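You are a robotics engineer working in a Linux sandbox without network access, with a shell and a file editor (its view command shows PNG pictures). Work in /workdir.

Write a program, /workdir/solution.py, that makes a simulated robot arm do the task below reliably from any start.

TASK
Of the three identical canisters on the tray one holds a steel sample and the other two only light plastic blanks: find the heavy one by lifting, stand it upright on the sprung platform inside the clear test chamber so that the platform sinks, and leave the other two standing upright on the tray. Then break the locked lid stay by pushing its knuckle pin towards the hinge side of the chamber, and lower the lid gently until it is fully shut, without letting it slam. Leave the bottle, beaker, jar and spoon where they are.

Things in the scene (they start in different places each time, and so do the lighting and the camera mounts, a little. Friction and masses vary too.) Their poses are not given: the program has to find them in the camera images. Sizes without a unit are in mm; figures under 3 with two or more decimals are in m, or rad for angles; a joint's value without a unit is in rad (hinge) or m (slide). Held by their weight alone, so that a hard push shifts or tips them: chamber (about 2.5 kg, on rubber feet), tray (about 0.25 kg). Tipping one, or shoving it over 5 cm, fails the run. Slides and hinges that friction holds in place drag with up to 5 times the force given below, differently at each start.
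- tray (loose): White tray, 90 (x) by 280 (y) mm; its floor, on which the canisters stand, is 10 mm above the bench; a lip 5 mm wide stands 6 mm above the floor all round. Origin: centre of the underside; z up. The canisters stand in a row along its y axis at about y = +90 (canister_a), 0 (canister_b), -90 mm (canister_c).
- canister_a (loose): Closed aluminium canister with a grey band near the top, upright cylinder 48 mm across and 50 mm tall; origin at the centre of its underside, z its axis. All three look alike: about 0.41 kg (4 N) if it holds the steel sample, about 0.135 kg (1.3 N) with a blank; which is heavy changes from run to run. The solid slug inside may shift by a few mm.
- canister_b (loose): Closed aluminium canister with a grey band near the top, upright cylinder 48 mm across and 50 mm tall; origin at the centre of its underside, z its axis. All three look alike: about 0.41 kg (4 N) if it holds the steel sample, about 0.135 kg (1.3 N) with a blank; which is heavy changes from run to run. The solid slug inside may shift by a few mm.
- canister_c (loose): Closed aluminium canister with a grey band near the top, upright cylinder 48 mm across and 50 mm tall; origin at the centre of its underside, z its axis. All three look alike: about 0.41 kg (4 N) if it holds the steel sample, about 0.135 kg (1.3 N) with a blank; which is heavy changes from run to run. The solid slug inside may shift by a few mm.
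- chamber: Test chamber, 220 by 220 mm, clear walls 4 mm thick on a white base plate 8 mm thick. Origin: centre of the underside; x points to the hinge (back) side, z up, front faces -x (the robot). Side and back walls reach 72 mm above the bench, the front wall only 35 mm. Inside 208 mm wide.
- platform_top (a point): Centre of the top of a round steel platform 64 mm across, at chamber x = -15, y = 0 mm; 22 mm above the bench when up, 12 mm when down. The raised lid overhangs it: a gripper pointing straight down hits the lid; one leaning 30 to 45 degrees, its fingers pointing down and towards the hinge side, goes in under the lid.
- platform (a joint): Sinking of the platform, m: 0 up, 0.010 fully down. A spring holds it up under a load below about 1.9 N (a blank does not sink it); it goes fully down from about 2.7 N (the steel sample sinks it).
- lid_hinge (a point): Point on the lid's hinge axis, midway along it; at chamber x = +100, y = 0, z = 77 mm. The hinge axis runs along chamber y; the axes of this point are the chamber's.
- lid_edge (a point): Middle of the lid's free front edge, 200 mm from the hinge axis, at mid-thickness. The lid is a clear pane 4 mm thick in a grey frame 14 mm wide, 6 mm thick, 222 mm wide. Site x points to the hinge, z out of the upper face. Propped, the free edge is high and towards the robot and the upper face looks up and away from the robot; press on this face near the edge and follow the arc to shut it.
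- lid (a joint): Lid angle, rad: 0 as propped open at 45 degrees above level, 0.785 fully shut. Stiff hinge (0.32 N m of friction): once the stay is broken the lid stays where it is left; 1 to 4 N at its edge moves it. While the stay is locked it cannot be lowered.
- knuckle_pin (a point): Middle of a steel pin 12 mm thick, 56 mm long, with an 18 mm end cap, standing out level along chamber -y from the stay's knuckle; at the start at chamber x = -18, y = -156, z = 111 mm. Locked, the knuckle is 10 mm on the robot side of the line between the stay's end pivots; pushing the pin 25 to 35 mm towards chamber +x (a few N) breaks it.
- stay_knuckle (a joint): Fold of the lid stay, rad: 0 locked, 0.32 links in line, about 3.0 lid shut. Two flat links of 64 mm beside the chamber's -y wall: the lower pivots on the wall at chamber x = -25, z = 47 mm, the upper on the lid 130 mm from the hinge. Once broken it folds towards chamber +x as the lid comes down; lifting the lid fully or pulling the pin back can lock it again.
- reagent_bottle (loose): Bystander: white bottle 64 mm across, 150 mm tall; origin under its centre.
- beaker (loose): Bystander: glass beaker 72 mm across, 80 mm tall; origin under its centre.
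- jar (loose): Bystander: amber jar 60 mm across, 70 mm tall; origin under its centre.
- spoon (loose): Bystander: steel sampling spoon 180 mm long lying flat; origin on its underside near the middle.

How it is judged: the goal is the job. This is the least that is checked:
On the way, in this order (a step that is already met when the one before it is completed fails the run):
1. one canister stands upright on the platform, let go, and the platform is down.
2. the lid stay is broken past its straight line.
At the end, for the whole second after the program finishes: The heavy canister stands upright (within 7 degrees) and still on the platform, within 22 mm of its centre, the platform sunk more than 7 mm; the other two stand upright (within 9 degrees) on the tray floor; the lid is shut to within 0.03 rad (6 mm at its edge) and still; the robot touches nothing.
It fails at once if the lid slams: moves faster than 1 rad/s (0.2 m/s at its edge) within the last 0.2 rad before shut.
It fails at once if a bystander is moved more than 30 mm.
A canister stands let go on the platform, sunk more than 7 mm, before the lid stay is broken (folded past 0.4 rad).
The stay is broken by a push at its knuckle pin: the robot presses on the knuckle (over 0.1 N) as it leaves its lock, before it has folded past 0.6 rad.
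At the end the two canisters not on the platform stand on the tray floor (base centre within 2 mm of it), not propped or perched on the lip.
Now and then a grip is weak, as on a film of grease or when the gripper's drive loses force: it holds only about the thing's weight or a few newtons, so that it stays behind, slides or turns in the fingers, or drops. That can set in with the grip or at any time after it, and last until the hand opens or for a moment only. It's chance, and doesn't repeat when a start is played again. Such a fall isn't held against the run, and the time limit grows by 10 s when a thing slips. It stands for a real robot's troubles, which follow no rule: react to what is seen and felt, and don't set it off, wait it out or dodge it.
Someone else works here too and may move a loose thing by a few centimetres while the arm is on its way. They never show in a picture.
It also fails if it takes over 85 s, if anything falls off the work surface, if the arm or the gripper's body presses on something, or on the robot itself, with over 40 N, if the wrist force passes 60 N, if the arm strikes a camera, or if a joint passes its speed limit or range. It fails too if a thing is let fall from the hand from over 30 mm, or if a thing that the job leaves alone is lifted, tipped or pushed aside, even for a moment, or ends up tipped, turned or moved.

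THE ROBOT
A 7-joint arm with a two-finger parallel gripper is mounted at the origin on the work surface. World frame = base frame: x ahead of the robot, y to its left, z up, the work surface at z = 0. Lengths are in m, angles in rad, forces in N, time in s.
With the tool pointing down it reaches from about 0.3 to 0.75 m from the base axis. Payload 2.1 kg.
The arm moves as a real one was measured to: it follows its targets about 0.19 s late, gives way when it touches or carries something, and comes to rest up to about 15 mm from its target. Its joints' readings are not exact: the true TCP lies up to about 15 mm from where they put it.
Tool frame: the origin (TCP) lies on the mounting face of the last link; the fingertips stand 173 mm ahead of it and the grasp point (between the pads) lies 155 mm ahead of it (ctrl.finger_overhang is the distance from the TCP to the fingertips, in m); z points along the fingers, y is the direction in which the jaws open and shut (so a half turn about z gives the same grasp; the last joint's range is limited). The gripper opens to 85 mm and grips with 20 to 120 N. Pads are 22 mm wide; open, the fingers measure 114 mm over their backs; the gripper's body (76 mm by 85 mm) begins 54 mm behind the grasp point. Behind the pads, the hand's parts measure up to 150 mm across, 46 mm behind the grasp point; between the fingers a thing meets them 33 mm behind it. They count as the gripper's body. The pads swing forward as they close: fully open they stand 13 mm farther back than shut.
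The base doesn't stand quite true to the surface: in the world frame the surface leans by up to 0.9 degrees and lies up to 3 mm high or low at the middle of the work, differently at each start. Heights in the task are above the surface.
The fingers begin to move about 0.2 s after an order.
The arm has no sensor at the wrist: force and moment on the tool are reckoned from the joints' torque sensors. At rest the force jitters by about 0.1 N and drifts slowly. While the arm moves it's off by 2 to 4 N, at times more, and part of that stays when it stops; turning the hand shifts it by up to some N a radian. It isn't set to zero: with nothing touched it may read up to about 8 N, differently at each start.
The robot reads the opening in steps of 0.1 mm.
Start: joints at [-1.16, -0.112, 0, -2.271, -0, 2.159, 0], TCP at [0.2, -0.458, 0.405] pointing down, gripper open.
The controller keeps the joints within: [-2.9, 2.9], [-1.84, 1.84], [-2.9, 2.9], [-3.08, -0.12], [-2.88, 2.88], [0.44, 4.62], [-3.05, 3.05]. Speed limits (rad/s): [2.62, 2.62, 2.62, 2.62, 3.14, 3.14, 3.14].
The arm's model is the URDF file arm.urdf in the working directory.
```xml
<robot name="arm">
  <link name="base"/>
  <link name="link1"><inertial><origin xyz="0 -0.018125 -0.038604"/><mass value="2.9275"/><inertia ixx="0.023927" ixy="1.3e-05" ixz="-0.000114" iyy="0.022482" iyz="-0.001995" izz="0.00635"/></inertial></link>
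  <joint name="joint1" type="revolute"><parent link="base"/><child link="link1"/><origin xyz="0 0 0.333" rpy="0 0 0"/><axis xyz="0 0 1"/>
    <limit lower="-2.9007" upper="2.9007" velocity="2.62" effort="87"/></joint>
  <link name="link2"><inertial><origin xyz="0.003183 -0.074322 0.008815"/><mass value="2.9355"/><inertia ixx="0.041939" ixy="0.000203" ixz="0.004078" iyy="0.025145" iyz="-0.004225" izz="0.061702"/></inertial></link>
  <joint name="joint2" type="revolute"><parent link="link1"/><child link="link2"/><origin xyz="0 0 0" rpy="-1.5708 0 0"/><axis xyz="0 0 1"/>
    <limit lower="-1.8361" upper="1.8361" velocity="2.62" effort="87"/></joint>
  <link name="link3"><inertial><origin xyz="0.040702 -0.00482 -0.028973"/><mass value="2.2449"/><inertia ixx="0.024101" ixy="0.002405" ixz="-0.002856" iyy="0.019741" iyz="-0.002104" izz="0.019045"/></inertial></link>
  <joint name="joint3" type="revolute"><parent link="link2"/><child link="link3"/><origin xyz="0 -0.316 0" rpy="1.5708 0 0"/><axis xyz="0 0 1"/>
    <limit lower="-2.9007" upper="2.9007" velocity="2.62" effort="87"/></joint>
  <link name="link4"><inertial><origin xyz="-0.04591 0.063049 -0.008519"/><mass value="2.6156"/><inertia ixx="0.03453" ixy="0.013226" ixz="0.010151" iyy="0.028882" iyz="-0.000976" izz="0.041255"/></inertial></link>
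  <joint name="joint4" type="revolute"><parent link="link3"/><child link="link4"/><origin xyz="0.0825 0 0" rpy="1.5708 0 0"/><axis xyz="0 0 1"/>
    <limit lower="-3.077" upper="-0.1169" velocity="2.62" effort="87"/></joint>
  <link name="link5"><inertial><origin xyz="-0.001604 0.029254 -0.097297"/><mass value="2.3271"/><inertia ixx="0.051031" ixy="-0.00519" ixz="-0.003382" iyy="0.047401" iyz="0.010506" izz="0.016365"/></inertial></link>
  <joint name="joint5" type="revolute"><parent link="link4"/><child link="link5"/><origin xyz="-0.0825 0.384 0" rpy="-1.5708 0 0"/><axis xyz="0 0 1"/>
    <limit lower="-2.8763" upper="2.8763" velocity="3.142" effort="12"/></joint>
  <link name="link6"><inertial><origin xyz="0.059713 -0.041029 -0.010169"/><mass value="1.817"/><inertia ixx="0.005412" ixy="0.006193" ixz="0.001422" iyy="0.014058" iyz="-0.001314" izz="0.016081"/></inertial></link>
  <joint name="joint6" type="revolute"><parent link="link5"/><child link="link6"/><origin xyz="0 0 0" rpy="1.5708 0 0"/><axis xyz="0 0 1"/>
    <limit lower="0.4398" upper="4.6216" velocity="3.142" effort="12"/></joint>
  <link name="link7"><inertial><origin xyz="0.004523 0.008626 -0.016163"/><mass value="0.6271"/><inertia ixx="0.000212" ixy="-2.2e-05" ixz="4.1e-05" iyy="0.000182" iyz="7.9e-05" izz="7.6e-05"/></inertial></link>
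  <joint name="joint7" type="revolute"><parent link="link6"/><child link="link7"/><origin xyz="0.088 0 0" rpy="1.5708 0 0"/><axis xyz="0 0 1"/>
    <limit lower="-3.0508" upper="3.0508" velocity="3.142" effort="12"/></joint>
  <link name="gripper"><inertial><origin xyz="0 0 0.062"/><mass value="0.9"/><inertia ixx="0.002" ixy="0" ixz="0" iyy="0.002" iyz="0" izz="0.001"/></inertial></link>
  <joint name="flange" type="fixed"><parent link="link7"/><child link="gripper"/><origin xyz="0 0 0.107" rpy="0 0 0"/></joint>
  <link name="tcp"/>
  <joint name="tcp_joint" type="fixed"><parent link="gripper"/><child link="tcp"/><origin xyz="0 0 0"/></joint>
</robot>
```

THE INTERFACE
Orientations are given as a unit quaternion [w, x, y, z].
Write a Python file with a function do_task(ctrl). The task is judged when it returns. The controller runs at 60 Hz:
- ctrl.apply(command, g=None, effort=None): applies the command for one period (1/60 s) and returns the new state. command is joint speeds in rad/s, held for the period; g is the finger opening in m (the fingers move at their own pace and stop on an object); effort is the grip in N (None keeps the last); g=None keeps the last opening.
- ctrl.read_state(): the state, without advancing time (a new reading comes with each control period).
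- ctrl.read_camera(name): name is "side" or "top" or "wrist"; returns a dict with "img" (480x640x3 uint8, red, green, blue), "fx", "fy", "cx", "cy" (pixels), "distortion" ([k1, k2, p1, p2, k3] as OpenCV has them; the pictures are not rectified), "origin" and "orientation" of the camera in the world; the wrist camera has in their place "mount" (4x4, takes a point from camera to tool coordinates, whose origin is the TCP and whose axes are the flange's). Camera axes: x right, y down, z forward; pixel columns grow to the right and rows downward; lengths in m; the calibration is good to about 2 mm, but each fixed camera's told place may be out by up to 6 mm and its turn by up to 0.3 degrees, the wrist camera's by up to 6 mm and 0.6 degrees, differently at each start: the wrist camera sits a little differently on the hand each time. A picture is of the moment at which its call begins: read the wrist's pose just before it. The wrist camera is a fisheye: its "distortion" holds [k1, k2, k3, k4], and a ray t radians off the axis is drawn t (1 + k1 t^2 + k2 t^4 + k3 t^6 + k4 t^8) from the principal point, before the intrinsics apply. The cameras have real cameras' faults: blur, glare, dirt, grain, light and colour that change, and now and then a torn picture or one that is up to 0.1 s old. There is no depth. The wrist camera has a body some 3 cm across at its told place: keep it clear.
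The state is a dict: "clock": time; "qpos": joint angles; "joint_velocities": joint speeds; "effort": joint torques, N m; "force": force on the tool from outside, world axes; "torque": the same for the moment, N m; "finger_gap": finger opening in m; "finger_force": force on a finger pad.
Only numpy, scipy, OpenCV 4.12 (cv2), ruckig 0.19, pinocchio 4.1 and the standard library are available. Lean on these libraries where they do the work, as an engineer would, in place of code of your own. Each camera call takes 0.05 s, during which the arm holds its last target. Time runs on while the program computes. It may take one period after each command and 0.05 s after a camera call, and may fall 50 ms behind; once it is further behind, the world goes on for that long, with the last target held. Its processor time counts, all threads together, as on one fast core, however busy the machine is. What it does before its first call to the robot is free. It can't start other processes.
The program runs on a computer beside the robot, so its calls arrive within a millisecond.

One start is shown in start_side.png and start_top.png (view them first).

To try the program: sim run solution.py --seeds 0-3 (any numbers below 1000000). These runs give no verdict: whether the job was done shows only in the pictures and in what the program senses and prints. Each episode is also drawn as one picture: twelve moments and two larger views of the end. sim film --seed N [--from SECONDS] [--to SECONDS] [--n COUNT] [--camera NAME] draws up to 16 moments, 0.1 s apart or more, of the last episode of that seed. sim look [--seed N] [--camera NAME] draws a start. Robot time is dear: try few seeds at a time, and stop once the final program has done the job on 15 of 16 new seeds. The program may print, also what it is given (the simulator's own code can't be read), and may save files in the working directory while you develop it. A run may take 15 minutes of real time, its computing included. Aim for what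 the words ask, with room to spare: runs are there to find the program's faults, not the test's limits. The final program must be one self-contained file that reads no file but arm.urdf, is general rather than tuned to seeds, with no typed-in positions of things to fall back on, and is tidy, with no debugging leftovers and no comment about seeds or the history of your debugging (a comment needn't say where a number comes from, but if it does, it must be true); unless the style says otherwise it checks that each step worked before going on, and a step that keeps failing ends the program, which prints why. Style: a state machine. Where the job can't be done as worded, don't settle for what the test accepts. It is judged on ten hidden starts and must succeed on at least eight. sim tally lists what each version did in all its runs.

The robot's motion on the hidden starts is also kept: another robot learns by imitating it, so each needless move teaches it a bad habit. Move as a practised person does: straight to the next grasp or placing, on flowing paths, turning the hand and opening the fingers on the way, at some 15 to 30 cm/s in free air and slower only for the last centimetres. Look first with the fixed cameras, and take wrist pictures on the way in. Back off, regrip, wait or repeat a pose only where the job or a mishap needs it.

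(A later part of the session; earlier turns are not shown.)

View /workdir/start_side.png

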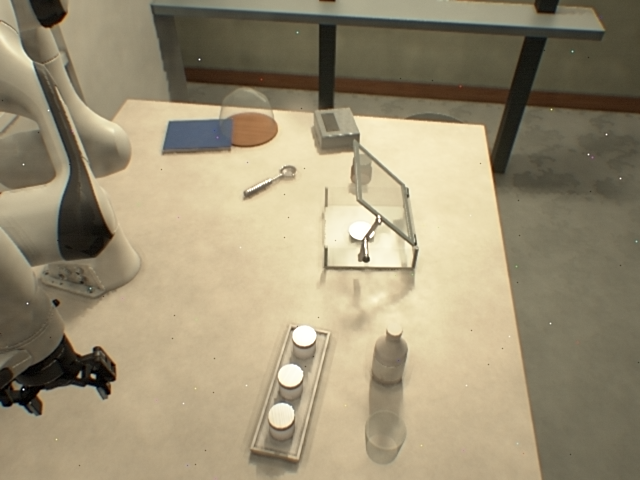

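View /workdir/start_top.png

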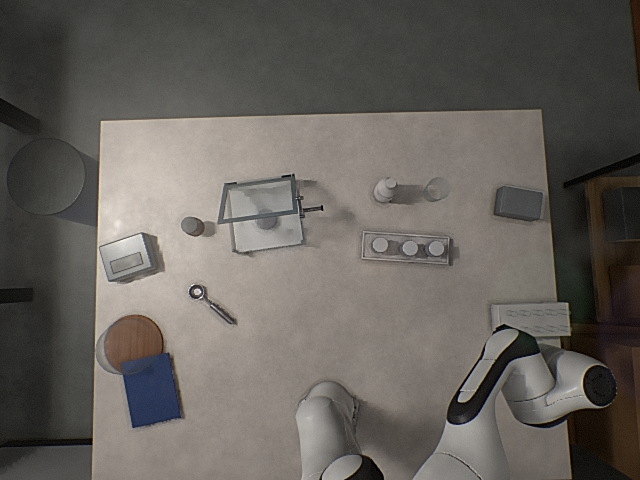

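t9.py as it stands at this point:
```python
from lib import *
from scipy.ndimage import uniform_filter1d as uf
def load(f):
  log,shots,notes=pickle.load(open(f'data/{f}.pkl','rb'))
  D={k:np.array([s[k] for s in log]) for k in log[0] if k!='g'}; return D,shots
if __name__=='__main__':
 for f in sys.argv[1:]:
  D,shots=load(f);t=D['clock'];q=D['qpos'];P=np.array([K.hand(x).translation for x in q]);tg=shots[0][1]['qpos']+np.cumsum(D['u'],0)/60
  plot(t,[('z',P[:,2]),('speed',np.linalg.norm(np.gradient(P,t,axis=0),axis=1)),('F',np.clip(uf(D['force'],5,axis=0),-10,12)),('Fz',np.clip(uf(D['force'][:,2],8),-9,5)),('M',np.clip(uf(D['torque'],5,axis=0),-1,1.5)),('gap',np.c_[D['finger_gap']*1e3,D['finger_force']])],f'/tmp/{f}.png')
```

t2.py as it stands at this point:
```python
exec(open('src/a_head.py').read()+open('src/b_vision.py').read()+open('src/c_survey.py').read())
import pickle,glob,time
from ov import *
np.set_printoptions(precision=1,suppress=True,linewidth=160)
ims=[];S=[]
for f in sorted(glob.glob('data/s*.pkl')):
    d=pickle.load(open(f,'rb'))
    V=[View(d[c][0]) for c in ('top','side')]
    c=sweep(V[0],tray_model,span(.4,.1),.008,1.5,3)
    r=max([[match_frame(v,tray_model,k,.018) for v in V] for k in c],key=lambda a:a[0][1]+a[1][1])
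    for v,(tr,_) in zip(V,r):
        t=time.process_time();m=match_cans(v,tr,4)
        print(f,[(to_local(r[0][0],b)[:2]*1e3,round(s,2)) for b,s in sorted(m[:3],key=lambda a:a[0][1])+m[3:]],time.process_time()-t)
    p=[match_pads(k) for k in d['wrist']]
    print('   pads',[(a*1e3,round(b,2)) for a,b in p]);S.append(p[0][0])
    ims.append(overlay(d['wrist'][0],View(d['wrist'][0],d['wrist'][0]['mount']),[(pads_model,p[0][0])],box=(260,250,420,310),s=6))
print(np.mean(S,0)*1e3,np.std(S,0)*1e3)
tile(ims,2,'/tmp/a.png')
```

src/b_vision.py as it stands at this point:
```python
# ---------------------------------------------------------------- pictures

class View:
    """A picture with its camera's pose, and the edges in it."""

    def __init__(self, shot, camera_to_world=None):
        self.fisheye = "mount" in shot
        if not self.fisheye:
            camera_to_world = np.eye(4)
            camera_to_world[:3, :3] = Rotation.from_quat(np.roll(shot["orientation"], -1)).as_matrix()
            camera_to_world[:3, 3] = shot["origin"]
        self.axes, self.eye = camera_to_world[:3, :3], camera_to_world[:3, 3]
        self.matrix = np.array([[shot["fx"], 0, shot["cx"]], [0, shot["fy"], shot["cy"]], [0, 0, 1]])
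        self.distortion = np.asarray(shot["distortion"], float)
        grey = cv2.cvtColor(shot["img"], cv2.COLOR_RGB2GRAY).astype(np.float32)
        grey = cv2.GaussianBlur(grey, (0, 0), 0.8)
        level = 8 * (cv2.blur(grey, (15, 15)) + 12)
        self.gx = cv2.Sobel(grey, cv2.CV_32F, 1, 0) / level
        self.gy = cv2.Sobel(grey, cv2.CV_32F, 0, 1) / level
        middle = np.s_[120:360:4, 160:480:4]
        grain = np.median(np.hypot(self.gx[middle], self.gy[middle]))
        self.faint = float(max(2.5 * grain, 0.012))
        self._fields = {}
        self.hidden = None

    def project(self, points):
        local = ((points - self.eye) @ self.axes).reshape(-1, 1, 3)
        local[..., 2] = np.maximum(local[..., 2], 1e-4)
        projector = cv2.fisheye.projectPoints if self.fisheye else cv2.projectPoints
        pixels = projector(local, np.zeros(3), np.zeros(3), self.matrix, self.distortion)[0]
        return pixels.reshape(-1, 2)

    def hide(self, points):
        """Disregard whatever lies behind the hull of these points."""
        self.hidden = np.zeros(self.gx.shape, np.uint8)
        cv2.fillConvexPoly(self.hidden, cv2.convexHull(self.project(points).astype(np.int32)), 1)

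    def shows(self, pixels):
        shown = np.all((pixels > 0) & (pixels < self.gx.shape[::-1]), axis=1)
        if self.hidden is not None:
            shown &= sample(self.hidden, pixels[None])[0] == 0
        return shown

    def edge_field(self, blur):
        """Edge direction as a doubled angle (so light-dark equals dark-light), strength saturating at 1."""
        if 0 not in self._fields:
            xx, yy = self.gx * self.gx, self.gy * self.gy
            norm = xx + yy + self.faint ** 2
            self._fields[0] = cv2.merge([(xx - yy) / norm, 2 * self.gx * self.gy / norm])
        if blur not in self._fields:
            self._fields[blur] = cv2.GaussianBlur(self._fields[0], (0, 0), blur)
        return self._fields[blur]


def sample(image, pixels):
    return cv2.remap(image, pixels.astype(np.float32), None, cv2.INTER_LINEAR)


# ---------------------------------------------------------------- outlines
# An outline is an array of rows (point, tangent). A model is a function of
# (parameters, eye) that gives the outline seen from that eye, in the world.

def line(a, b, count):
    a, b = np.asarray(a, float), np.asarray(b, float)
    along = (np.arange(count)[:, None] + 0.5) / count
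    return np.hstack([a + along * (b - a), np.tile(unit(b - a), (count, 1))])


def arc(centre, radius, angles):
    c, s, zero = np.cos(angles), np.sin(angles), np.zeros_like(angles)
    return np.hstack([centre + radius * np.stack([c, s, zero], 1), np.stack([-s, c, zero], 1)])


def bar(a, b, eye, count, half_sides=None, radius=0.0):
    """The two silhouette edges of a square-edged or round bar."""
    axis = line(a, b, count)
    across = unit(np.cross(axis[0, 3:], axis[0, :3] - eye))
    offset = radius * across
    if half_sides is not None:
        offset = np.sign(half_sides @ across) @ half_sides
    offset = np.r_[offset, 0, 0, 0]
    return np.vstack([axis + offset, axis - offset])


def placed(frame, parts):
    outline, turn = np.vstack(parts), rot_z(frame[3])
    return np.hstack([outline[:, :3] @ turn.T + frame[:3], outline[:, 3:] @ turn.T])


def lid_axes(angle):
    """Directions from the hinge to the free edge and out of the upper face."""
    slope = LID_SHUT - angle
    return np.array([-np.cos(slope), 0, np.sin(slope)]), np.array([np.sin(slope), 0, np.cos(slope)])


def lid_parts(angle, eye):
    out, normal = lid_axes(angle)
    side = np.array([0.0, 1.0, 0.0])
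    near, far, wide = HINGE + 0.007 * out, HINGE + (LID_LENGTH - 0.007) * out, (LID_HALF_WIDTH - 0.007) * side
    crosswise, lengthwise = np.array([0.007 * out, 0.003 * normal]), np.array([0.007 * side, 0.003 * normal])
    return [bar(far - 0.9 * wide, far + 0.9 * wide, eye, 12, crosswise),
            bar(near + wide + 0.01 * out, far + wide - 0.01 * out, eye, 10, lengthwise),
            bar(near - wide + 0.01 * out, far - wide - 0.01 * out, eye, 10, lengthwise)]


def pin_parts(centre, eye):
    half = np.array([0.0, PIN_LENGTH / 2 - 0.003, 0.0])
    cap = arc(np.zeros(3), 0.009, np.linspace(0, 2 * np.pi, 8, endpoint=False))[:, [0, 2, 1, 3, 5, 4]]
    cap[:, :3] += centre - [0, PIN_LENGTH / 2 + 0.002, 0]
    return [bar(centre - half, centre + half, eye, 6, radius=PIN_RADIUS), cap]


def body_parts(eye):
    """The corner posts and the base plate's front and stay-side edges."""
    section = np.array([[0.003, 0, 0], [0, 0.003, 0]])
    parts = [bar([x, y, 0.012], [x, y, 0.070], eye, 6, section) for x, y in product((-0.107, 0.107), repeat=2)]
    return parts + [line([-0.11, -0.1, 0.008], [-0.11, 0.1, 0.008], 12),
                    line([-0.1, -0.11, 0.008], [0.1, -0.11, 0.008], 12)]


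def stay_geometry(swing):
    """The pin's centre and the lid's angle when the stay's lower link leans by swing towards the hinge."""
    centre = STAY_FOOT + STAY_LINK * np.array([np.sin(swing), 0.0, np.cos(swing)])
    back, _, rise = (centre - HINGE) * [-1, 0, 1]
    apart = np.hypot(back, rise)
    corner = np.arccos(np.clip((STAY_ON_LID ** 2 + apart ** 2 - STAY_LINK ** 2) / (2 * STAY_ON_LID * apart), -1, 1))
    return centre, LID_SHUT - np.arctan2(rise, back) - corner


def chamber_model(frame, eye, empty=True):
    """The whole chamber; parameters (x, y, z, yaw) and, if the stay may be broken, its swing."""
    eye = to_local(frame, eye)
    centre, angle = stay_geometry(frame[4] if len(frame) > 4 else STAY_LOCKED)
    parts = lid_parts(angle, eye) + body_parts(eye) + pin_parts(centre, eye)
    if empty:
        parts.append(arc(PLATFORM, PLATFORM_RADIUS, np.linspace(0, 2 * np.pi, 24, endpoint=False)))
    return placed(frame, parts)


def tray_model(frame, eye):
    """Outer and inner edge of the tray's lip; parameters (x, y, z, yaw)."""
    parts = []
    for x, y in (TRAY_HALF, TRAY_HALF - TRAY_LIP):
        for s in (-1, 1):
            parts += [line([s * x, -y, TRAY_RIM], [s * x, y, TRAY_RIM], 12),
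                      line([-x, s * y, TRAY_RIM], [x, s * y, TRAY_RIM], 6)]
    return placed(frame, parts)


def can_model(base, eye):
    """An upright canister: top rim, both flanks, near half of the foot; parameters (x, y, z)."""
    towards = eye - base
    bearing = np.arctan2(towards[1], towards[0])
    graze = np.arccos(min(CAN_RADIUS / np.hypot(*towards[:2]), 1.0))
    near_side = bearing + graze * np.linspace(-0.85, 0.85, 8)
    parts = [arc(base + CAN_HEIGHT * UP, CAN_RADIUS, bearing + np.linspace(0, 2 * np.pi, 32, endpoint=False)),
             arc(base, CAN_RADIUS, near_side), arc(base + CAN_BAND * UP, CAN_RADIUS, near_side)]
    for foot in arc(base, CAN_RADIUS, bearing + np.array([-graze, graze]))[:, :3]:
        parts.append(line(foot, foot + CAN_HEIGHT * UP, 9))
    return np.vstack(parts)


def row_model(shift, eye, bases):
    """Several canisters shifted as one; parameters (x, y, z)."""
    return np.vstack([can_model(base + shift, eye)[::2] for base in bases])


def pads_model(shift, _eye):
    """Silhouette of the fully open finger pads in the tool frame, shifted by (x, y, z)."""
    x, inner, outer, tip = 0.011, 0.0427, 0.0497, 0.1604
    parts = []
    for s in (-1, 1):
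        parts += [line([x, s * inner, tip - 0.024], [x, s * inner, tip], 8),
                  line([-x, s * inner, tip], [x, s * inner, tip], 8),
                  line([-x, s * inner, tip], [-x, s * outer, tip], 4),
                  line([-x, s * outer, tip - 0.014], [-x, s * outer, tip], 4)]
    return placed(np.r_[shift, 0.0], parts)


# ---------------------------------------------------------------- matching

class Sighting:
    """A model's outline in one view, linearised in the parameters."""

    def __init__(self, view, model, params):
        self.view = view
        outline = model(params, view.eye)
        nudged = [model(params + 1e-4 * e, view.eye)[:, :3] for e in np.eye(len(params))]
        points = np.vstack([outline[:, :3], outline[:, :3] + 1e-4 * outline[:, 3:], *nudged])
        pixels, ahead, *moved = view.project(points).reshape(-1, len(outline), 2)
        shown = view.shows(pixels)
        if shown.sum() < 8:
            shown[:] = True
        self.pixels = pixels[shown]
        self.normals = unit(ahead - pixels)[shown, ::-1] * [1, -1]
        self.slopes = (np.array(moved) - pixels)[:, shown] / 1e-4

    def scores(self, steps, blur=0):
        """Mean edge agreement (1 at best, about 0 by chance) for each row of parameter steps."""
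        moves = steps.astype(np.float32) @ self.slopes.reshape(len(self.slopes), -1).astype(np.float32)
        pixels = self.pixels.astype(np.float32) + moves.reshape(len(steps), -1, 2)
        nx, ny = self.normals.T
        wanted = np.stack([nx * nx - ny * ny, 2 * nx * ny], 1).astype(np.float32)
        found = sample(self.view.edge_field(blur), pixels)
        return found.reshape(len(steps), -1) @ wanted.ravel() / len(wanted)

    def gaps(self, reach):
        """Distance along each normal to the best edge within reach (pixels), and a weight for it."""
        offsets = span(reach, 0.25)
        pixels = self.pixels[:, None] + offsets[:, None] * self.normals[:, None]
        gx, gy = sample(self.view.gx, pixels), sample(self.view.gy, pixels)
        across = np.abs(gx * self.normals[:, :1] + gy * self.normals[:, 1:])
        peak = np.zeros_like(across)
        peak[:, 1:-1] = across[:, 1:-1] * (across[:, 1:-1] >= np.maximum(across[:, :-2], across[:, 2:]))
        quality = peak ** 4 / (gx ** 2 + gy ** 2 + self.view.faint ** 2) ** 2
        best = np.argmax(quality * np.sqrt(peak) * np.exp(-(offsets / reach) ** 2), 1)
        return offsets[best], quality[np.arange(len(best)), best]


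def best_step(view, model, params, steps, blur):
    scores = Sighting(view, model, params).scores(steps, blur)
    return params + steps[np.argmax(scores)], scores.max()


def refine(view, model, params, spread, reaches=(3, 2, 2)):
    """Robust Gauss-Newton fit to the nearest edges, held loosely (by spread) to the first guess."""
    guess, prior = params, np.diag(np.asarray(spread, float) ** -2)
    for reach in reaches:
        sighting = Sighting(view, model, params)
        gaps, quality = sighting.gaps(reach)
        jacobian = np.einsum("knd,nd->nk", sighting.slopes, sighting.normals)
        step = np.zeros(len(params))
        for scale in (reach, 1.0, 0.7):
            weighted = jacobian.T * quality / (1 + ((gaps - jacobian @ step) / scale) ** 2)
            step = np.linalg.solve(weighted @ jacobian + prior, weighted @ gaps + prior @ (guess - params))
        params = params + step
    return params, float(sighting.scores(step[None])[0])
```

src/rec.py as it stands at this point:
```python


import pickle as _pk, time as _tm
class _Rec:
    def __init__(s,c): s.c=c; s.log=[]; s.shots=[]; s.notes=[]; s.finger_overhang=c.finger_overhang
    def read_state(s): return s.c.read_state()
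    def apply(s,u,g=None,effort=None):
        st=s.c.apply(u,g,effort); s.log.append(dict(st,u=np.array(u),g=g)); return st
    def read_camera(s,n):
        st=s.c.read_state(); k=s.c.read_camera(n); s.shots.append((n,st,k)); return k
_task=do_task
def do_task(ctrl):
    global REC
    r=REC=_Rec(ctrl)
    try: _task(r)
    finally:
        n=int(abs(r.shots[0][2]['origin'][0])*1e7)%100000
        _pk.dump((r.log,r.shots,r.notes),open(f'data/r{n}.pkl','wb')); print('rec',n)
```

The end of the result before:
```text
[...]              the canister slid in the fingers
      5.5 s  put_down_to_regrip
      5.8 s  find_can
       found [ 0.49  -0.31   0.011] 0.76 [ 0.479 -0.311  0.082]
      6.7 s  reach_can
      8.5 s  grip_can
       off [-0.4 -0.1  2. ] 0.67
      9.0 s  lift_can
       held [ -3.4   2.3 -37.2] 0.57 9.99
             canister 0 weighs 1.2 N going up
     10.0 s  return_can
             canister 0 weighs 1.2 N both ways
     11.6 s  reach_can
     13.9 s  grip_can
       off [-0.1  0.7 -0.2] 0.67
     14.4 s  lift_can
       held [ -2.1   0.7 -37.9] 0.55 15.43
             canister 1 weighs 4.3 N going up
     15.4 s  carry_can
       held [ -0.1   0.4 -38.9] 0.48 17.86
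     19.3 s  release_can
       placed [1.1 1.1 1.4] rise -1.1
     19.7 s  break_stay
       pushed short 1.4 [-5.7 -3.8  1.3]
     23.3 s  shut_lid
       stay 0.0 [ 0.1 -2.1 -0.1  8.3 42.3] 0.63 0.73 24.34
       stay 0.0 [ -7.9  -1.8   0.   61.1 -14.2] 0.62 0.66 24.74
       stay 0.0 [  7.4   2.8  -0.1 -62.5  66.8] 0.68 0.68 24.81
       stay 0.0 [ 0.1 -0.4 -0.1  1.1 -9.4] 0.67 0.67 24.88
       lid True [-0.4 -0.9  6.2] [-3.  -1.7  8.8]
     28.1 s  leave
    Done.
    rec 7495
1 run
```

```bash
cd /workdir; sim film --seed 2 --from 10.4 --to 12.4 --n 12 --camera wrist; python3 -c "
from t9 import *
ims=[]
for f,tt in (('r8972',8.8),('r28006',14.3)):
  D,shots=load(f); i=[i for i,(n,st,k) in enumerate(shots) if n=='side'][1]
  ims+=[cv2.resize(shots[i-1][2]['img'][120:380,170:490,::-1],None,fx=2,fy=2),cv2.resize(shots[i][2]['img'][110:370,170:490,::-1],None,fx=2,fy=2),cv2.resize(shots[i+1][2]['img'][110:370,150:470,::-1],None,fx=2,fy=2)]
tile(ims,3,'/tmp/b.png')"; ls -t pics | head -2; cp pics/$(ls -t pics | head -1) /tmp/a.png
```

View /tmp/a.png

View /tmp/b.png

```text
picture: /workdir/pics/part_0_2.png
part_0_2.png
film_37_7.png
```

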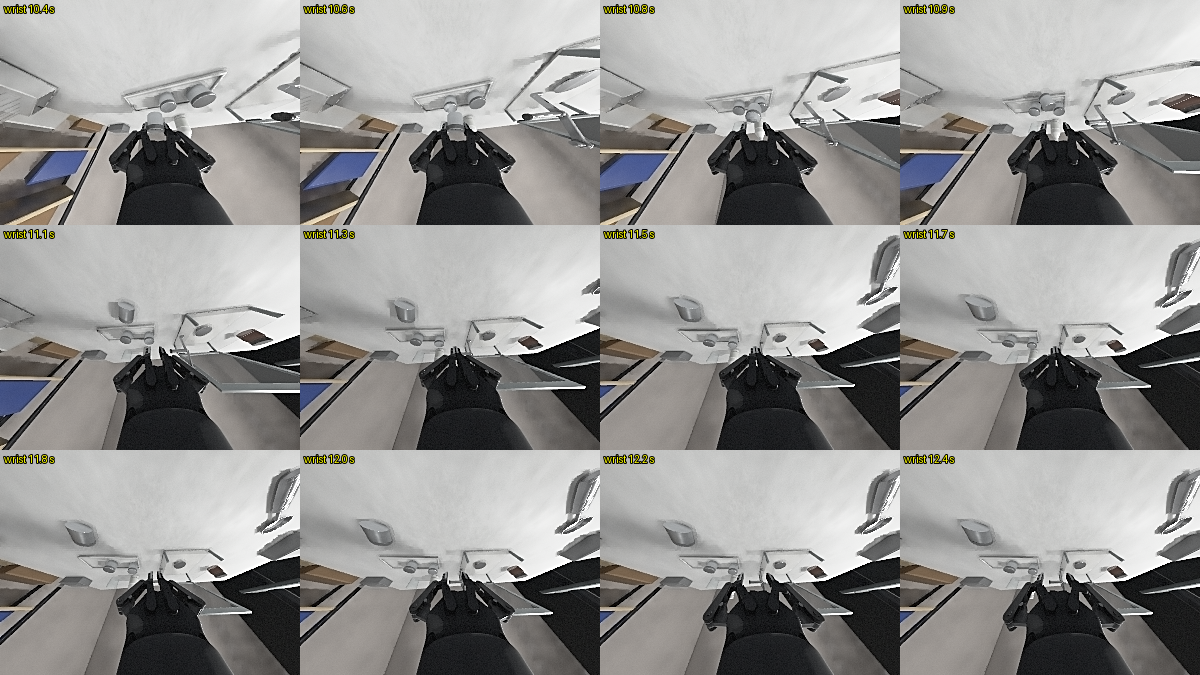

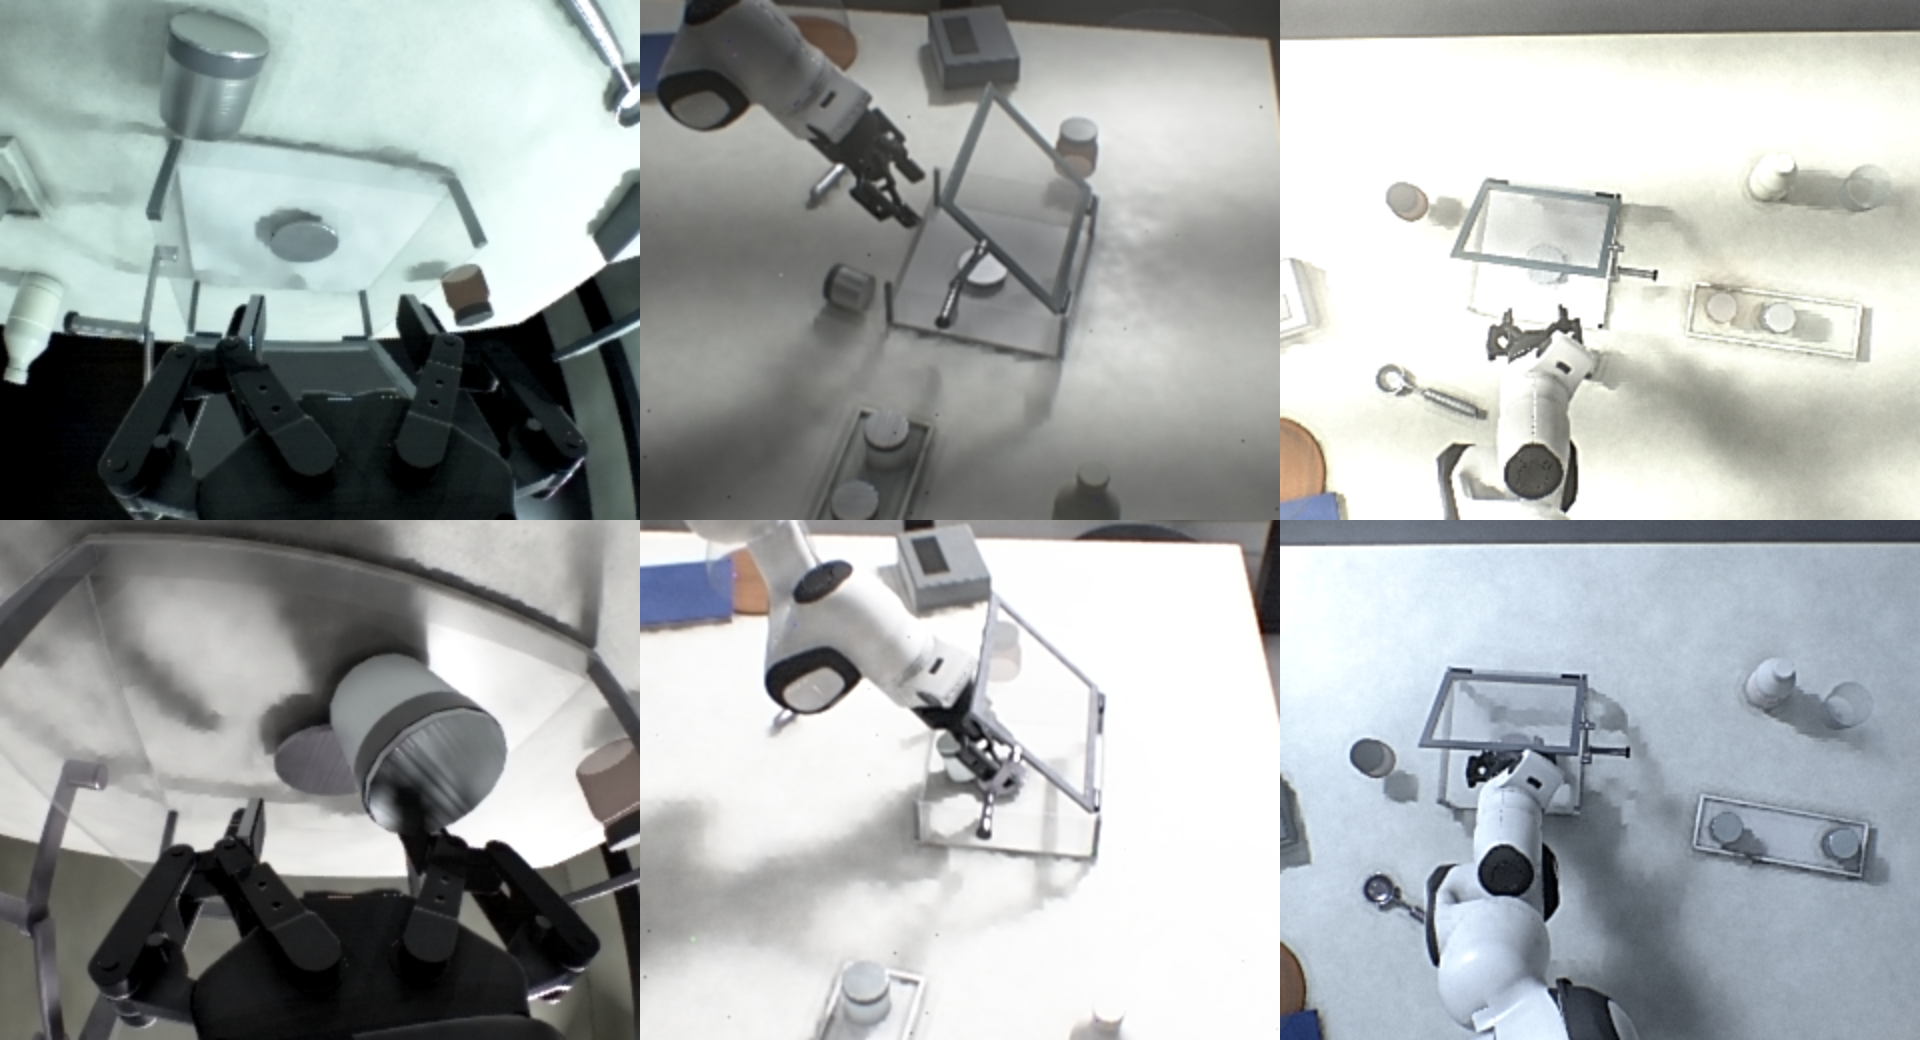

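```bash
cd /workdir; python3 - <<'E'
s=open('src/b_vision.py').read()
a=s.index("def can_model");b=s.index("def row_model")
s=s[:a]+'''def can_model(base, eye):
    """An upright canister; parameters (x, y, z). The band's lower edge comes last."""
    towards = eye - base
    bearing = np.arctan2(towards[1], towards[0])
    graze = np.arccos(min(CAN_RADIUS / np.hypot(*towards[:2]), 1.0))
    near_side = bearing + graze * np.linspace(-0.85, 0.85, 8)
    top = base + CAN_HEIGHT * UP
    facing, averted = (top, base) if towards[2] > CAN_HEIGHT / 2 else (base, top)
    flanks = [line(foot, foot + CAN_HEIGHT * UP, 9)
              for foot in arc(base, CAN_RADIUS, bearing + np.array([-graze, graze]))[:, :3]]
    return np.vstack([arc(facing, CAN_RADIUS, bearing + np.linspace(0, 2 * np.pi, 32, endpoint=False)),
                      arc(averted, CAN_RADIUS, near_side), *flanks, arc(base + CAN_BAND * UP, CAN_RADIUS, near_side)])


def tumbled_axes(params):
    return pin.rpy.rpyToMatrix(0.0, params[3], params[4])


def tumbled_model(params, eye):
    """A canister in any attitude; parameters (x, y, z of its middle, tilt, bearing of the tilt)."""
    turn = tumbled_axes(params)
    outline = can_model(-CAN_HEIGHT / 2 * UP, (eye - params[:3]) @ turn)
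    return np.hstack([outline[:, :3] @ turn.T + params[:3], outline[:, 3:] @ turn.T])


def band_model(params, eye):
    return tumbled_model(params, eye)[-8:]


'''+s[b:]
open('src/b_vision.py','w').write(s)
s=open('src/rec.py').read()
s=s.replace("(r.log,r.shots,r.notes)","(r.log,r.shots[:50],r.notes)")
open('src/rec.py','w').write(s)
E
cat >> src/c_survey.py <<'E'
def find_tumbled(wrist, fixed_views, places):
    """A canister in any attitude with its middle near one of the places, and its score.

    Candidates come from the wrist view; the fixed cameras help to choose among them.
    """
    turns = np.arange(8) * np.pi / 8
    attitudes = np.vstack([[0.0, 0.0], grid([0.6], 2 * turns), grid([np.pi / 2], turns)])
    steps = grid(span(0.025, 0.005), span(0.025, 0.005), span(0.012, 0.006), [0.0], [0.0])
    rough = [max((best_step(wrist, tumbled_model, np.r_[place, attitude], steps, 1.5) for attitude in attitudes),
                 key=lambda match: match[1]) for place in places]
    steps = grid(*[span(0.009, 0.003)] * 3, span(0.24, 0.12), span(0.24, 0.12))
    nudges = grid(span(0.016, 0.002), span(0.016, 0.002), [0.0], [0.0], [0.0])
    found = []
    for params, _ in sorted(rough, key=lambda match: -match[1])[:8]:
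        for _ in range(2):
            params, score = search(wrist, tumbled_model, params, np.zeros((1, 5)), steps, [0.02] * 3 + [0.3] * 2)
        confirmed = max(best_step(view, tumbled_model, params, nudges, 0)[1] for view in fixed_views)
        found.append((params, (2 * score + confirmed) / 3))
        print('     cand',params.round(3),round(score,2),round(confirmed,2)) #DBG
    params, score = max(found, key=lambda match: match[1])
    along = np.outer(span(0.003, 0.001), np.r_[tumbled_axes(params)[:, 2], 0.0, 0.0])
    print('     band',[best_step(wrist, band_model, way, along, 0)[1] for way in (params, params + [0.0, 0.0, 0.0, np.pi, 0.0])]) #DBG
    return max((params, params + [0.0, 0.0, 0.0, np.pi, 0.0]),
               key=lambda way: best_step(wrist, band_model, way, along, 0)[1]), score


E
cat > t17.py <<'E'
from t9 import *
np.set_printoptions(precision=3)
ims=[]
for f in sys.argv[1:]:
  D,shots=load(f);shift=match_pads(shots[2][2])[0]
  for i in [i for i,(n,st,k) in enumerate(shots) if n=='side'][1:2]:
    _,st,k=shots[i-1];v=View(k,campose(st,k,shift));F=[View(shots[i+d][2]) for d in (0,1)];h=K.hand(st['qpos']).translation
    t=time.process_time();p,s=find_tumbled(v,F,h*[1,1,0]+grid(span(.15,.05),span(.2,.05),[.036]));print(f,p,s,time.process_time()-t)
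    ims+=[overlay(k,v,[(tumbled_model,p)],s=4),overlay(shots[i][2],F[0],[(tumbled_model,p)],s=5)]
tile(ims,4,'/tmp/a.png')
E
python3 t17.py r8972 r28006
```

View /tmp/a.png

```text
     cand [0.64  0.386 0.048 1.507 2.277] 0.66 0.41
     cand [0.644 0.024 0.043 1.614 1.187] 0.63 0.2
     cand [ 0.584 -0.012  0.066  1.799  0.557] 0.39 0.13
     cand [0.394 0.101 0.02  1.552 2.824] 0.74 0.6
     cand [0.527 0.306 0.022 1.588 2.347] 0.52 0.22
     cand [0.469 0.029 0.007 1.959 0.852] 0.14 0.29
     cand [0.521 0.3   0.026 1.586 2.345] 0.51 0.23
     cand [0.52  0.299 0.026 1.59  2.344] 0.52 0.23
     band [np.float32(0.8222302), np.float32(0.14805065)]
r8972 [0.394 0.101 0.02  1.552 2.824] 0.69189596 1.7296015430000002
     cand [0.672 0.23  0.045 1.594 2.04 ] 0.53 0.14
     cand [0.715 0.096 0.018 1.176 3.074] 0.54 0.26
     cand [0.729 0.176 0.015 1.601 1.576] 0.54 0.18
     cand [0.717 0.118 0.019 1.842 0.79 ] 0.33 0.09
     cand [0.675 0.233 0.044 1.54  2.04 ] 0.55 0.1
     cand [0.546 0.36  0.04  1.625 2.863] 0.65 0.25
     cand [ 0.559  0.402  0.032  1.526 -0.278] 0.55 0.37
     cand [0.777 0.287 0.026 1.721 0.496] 0.58 0.08
     band [np.float32(0.59853446), np.float32(-0.07294812)]
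r28006 [0.546 0.36  0.04  1.625 2.863] 0.51739496 1.6848878280000004
```

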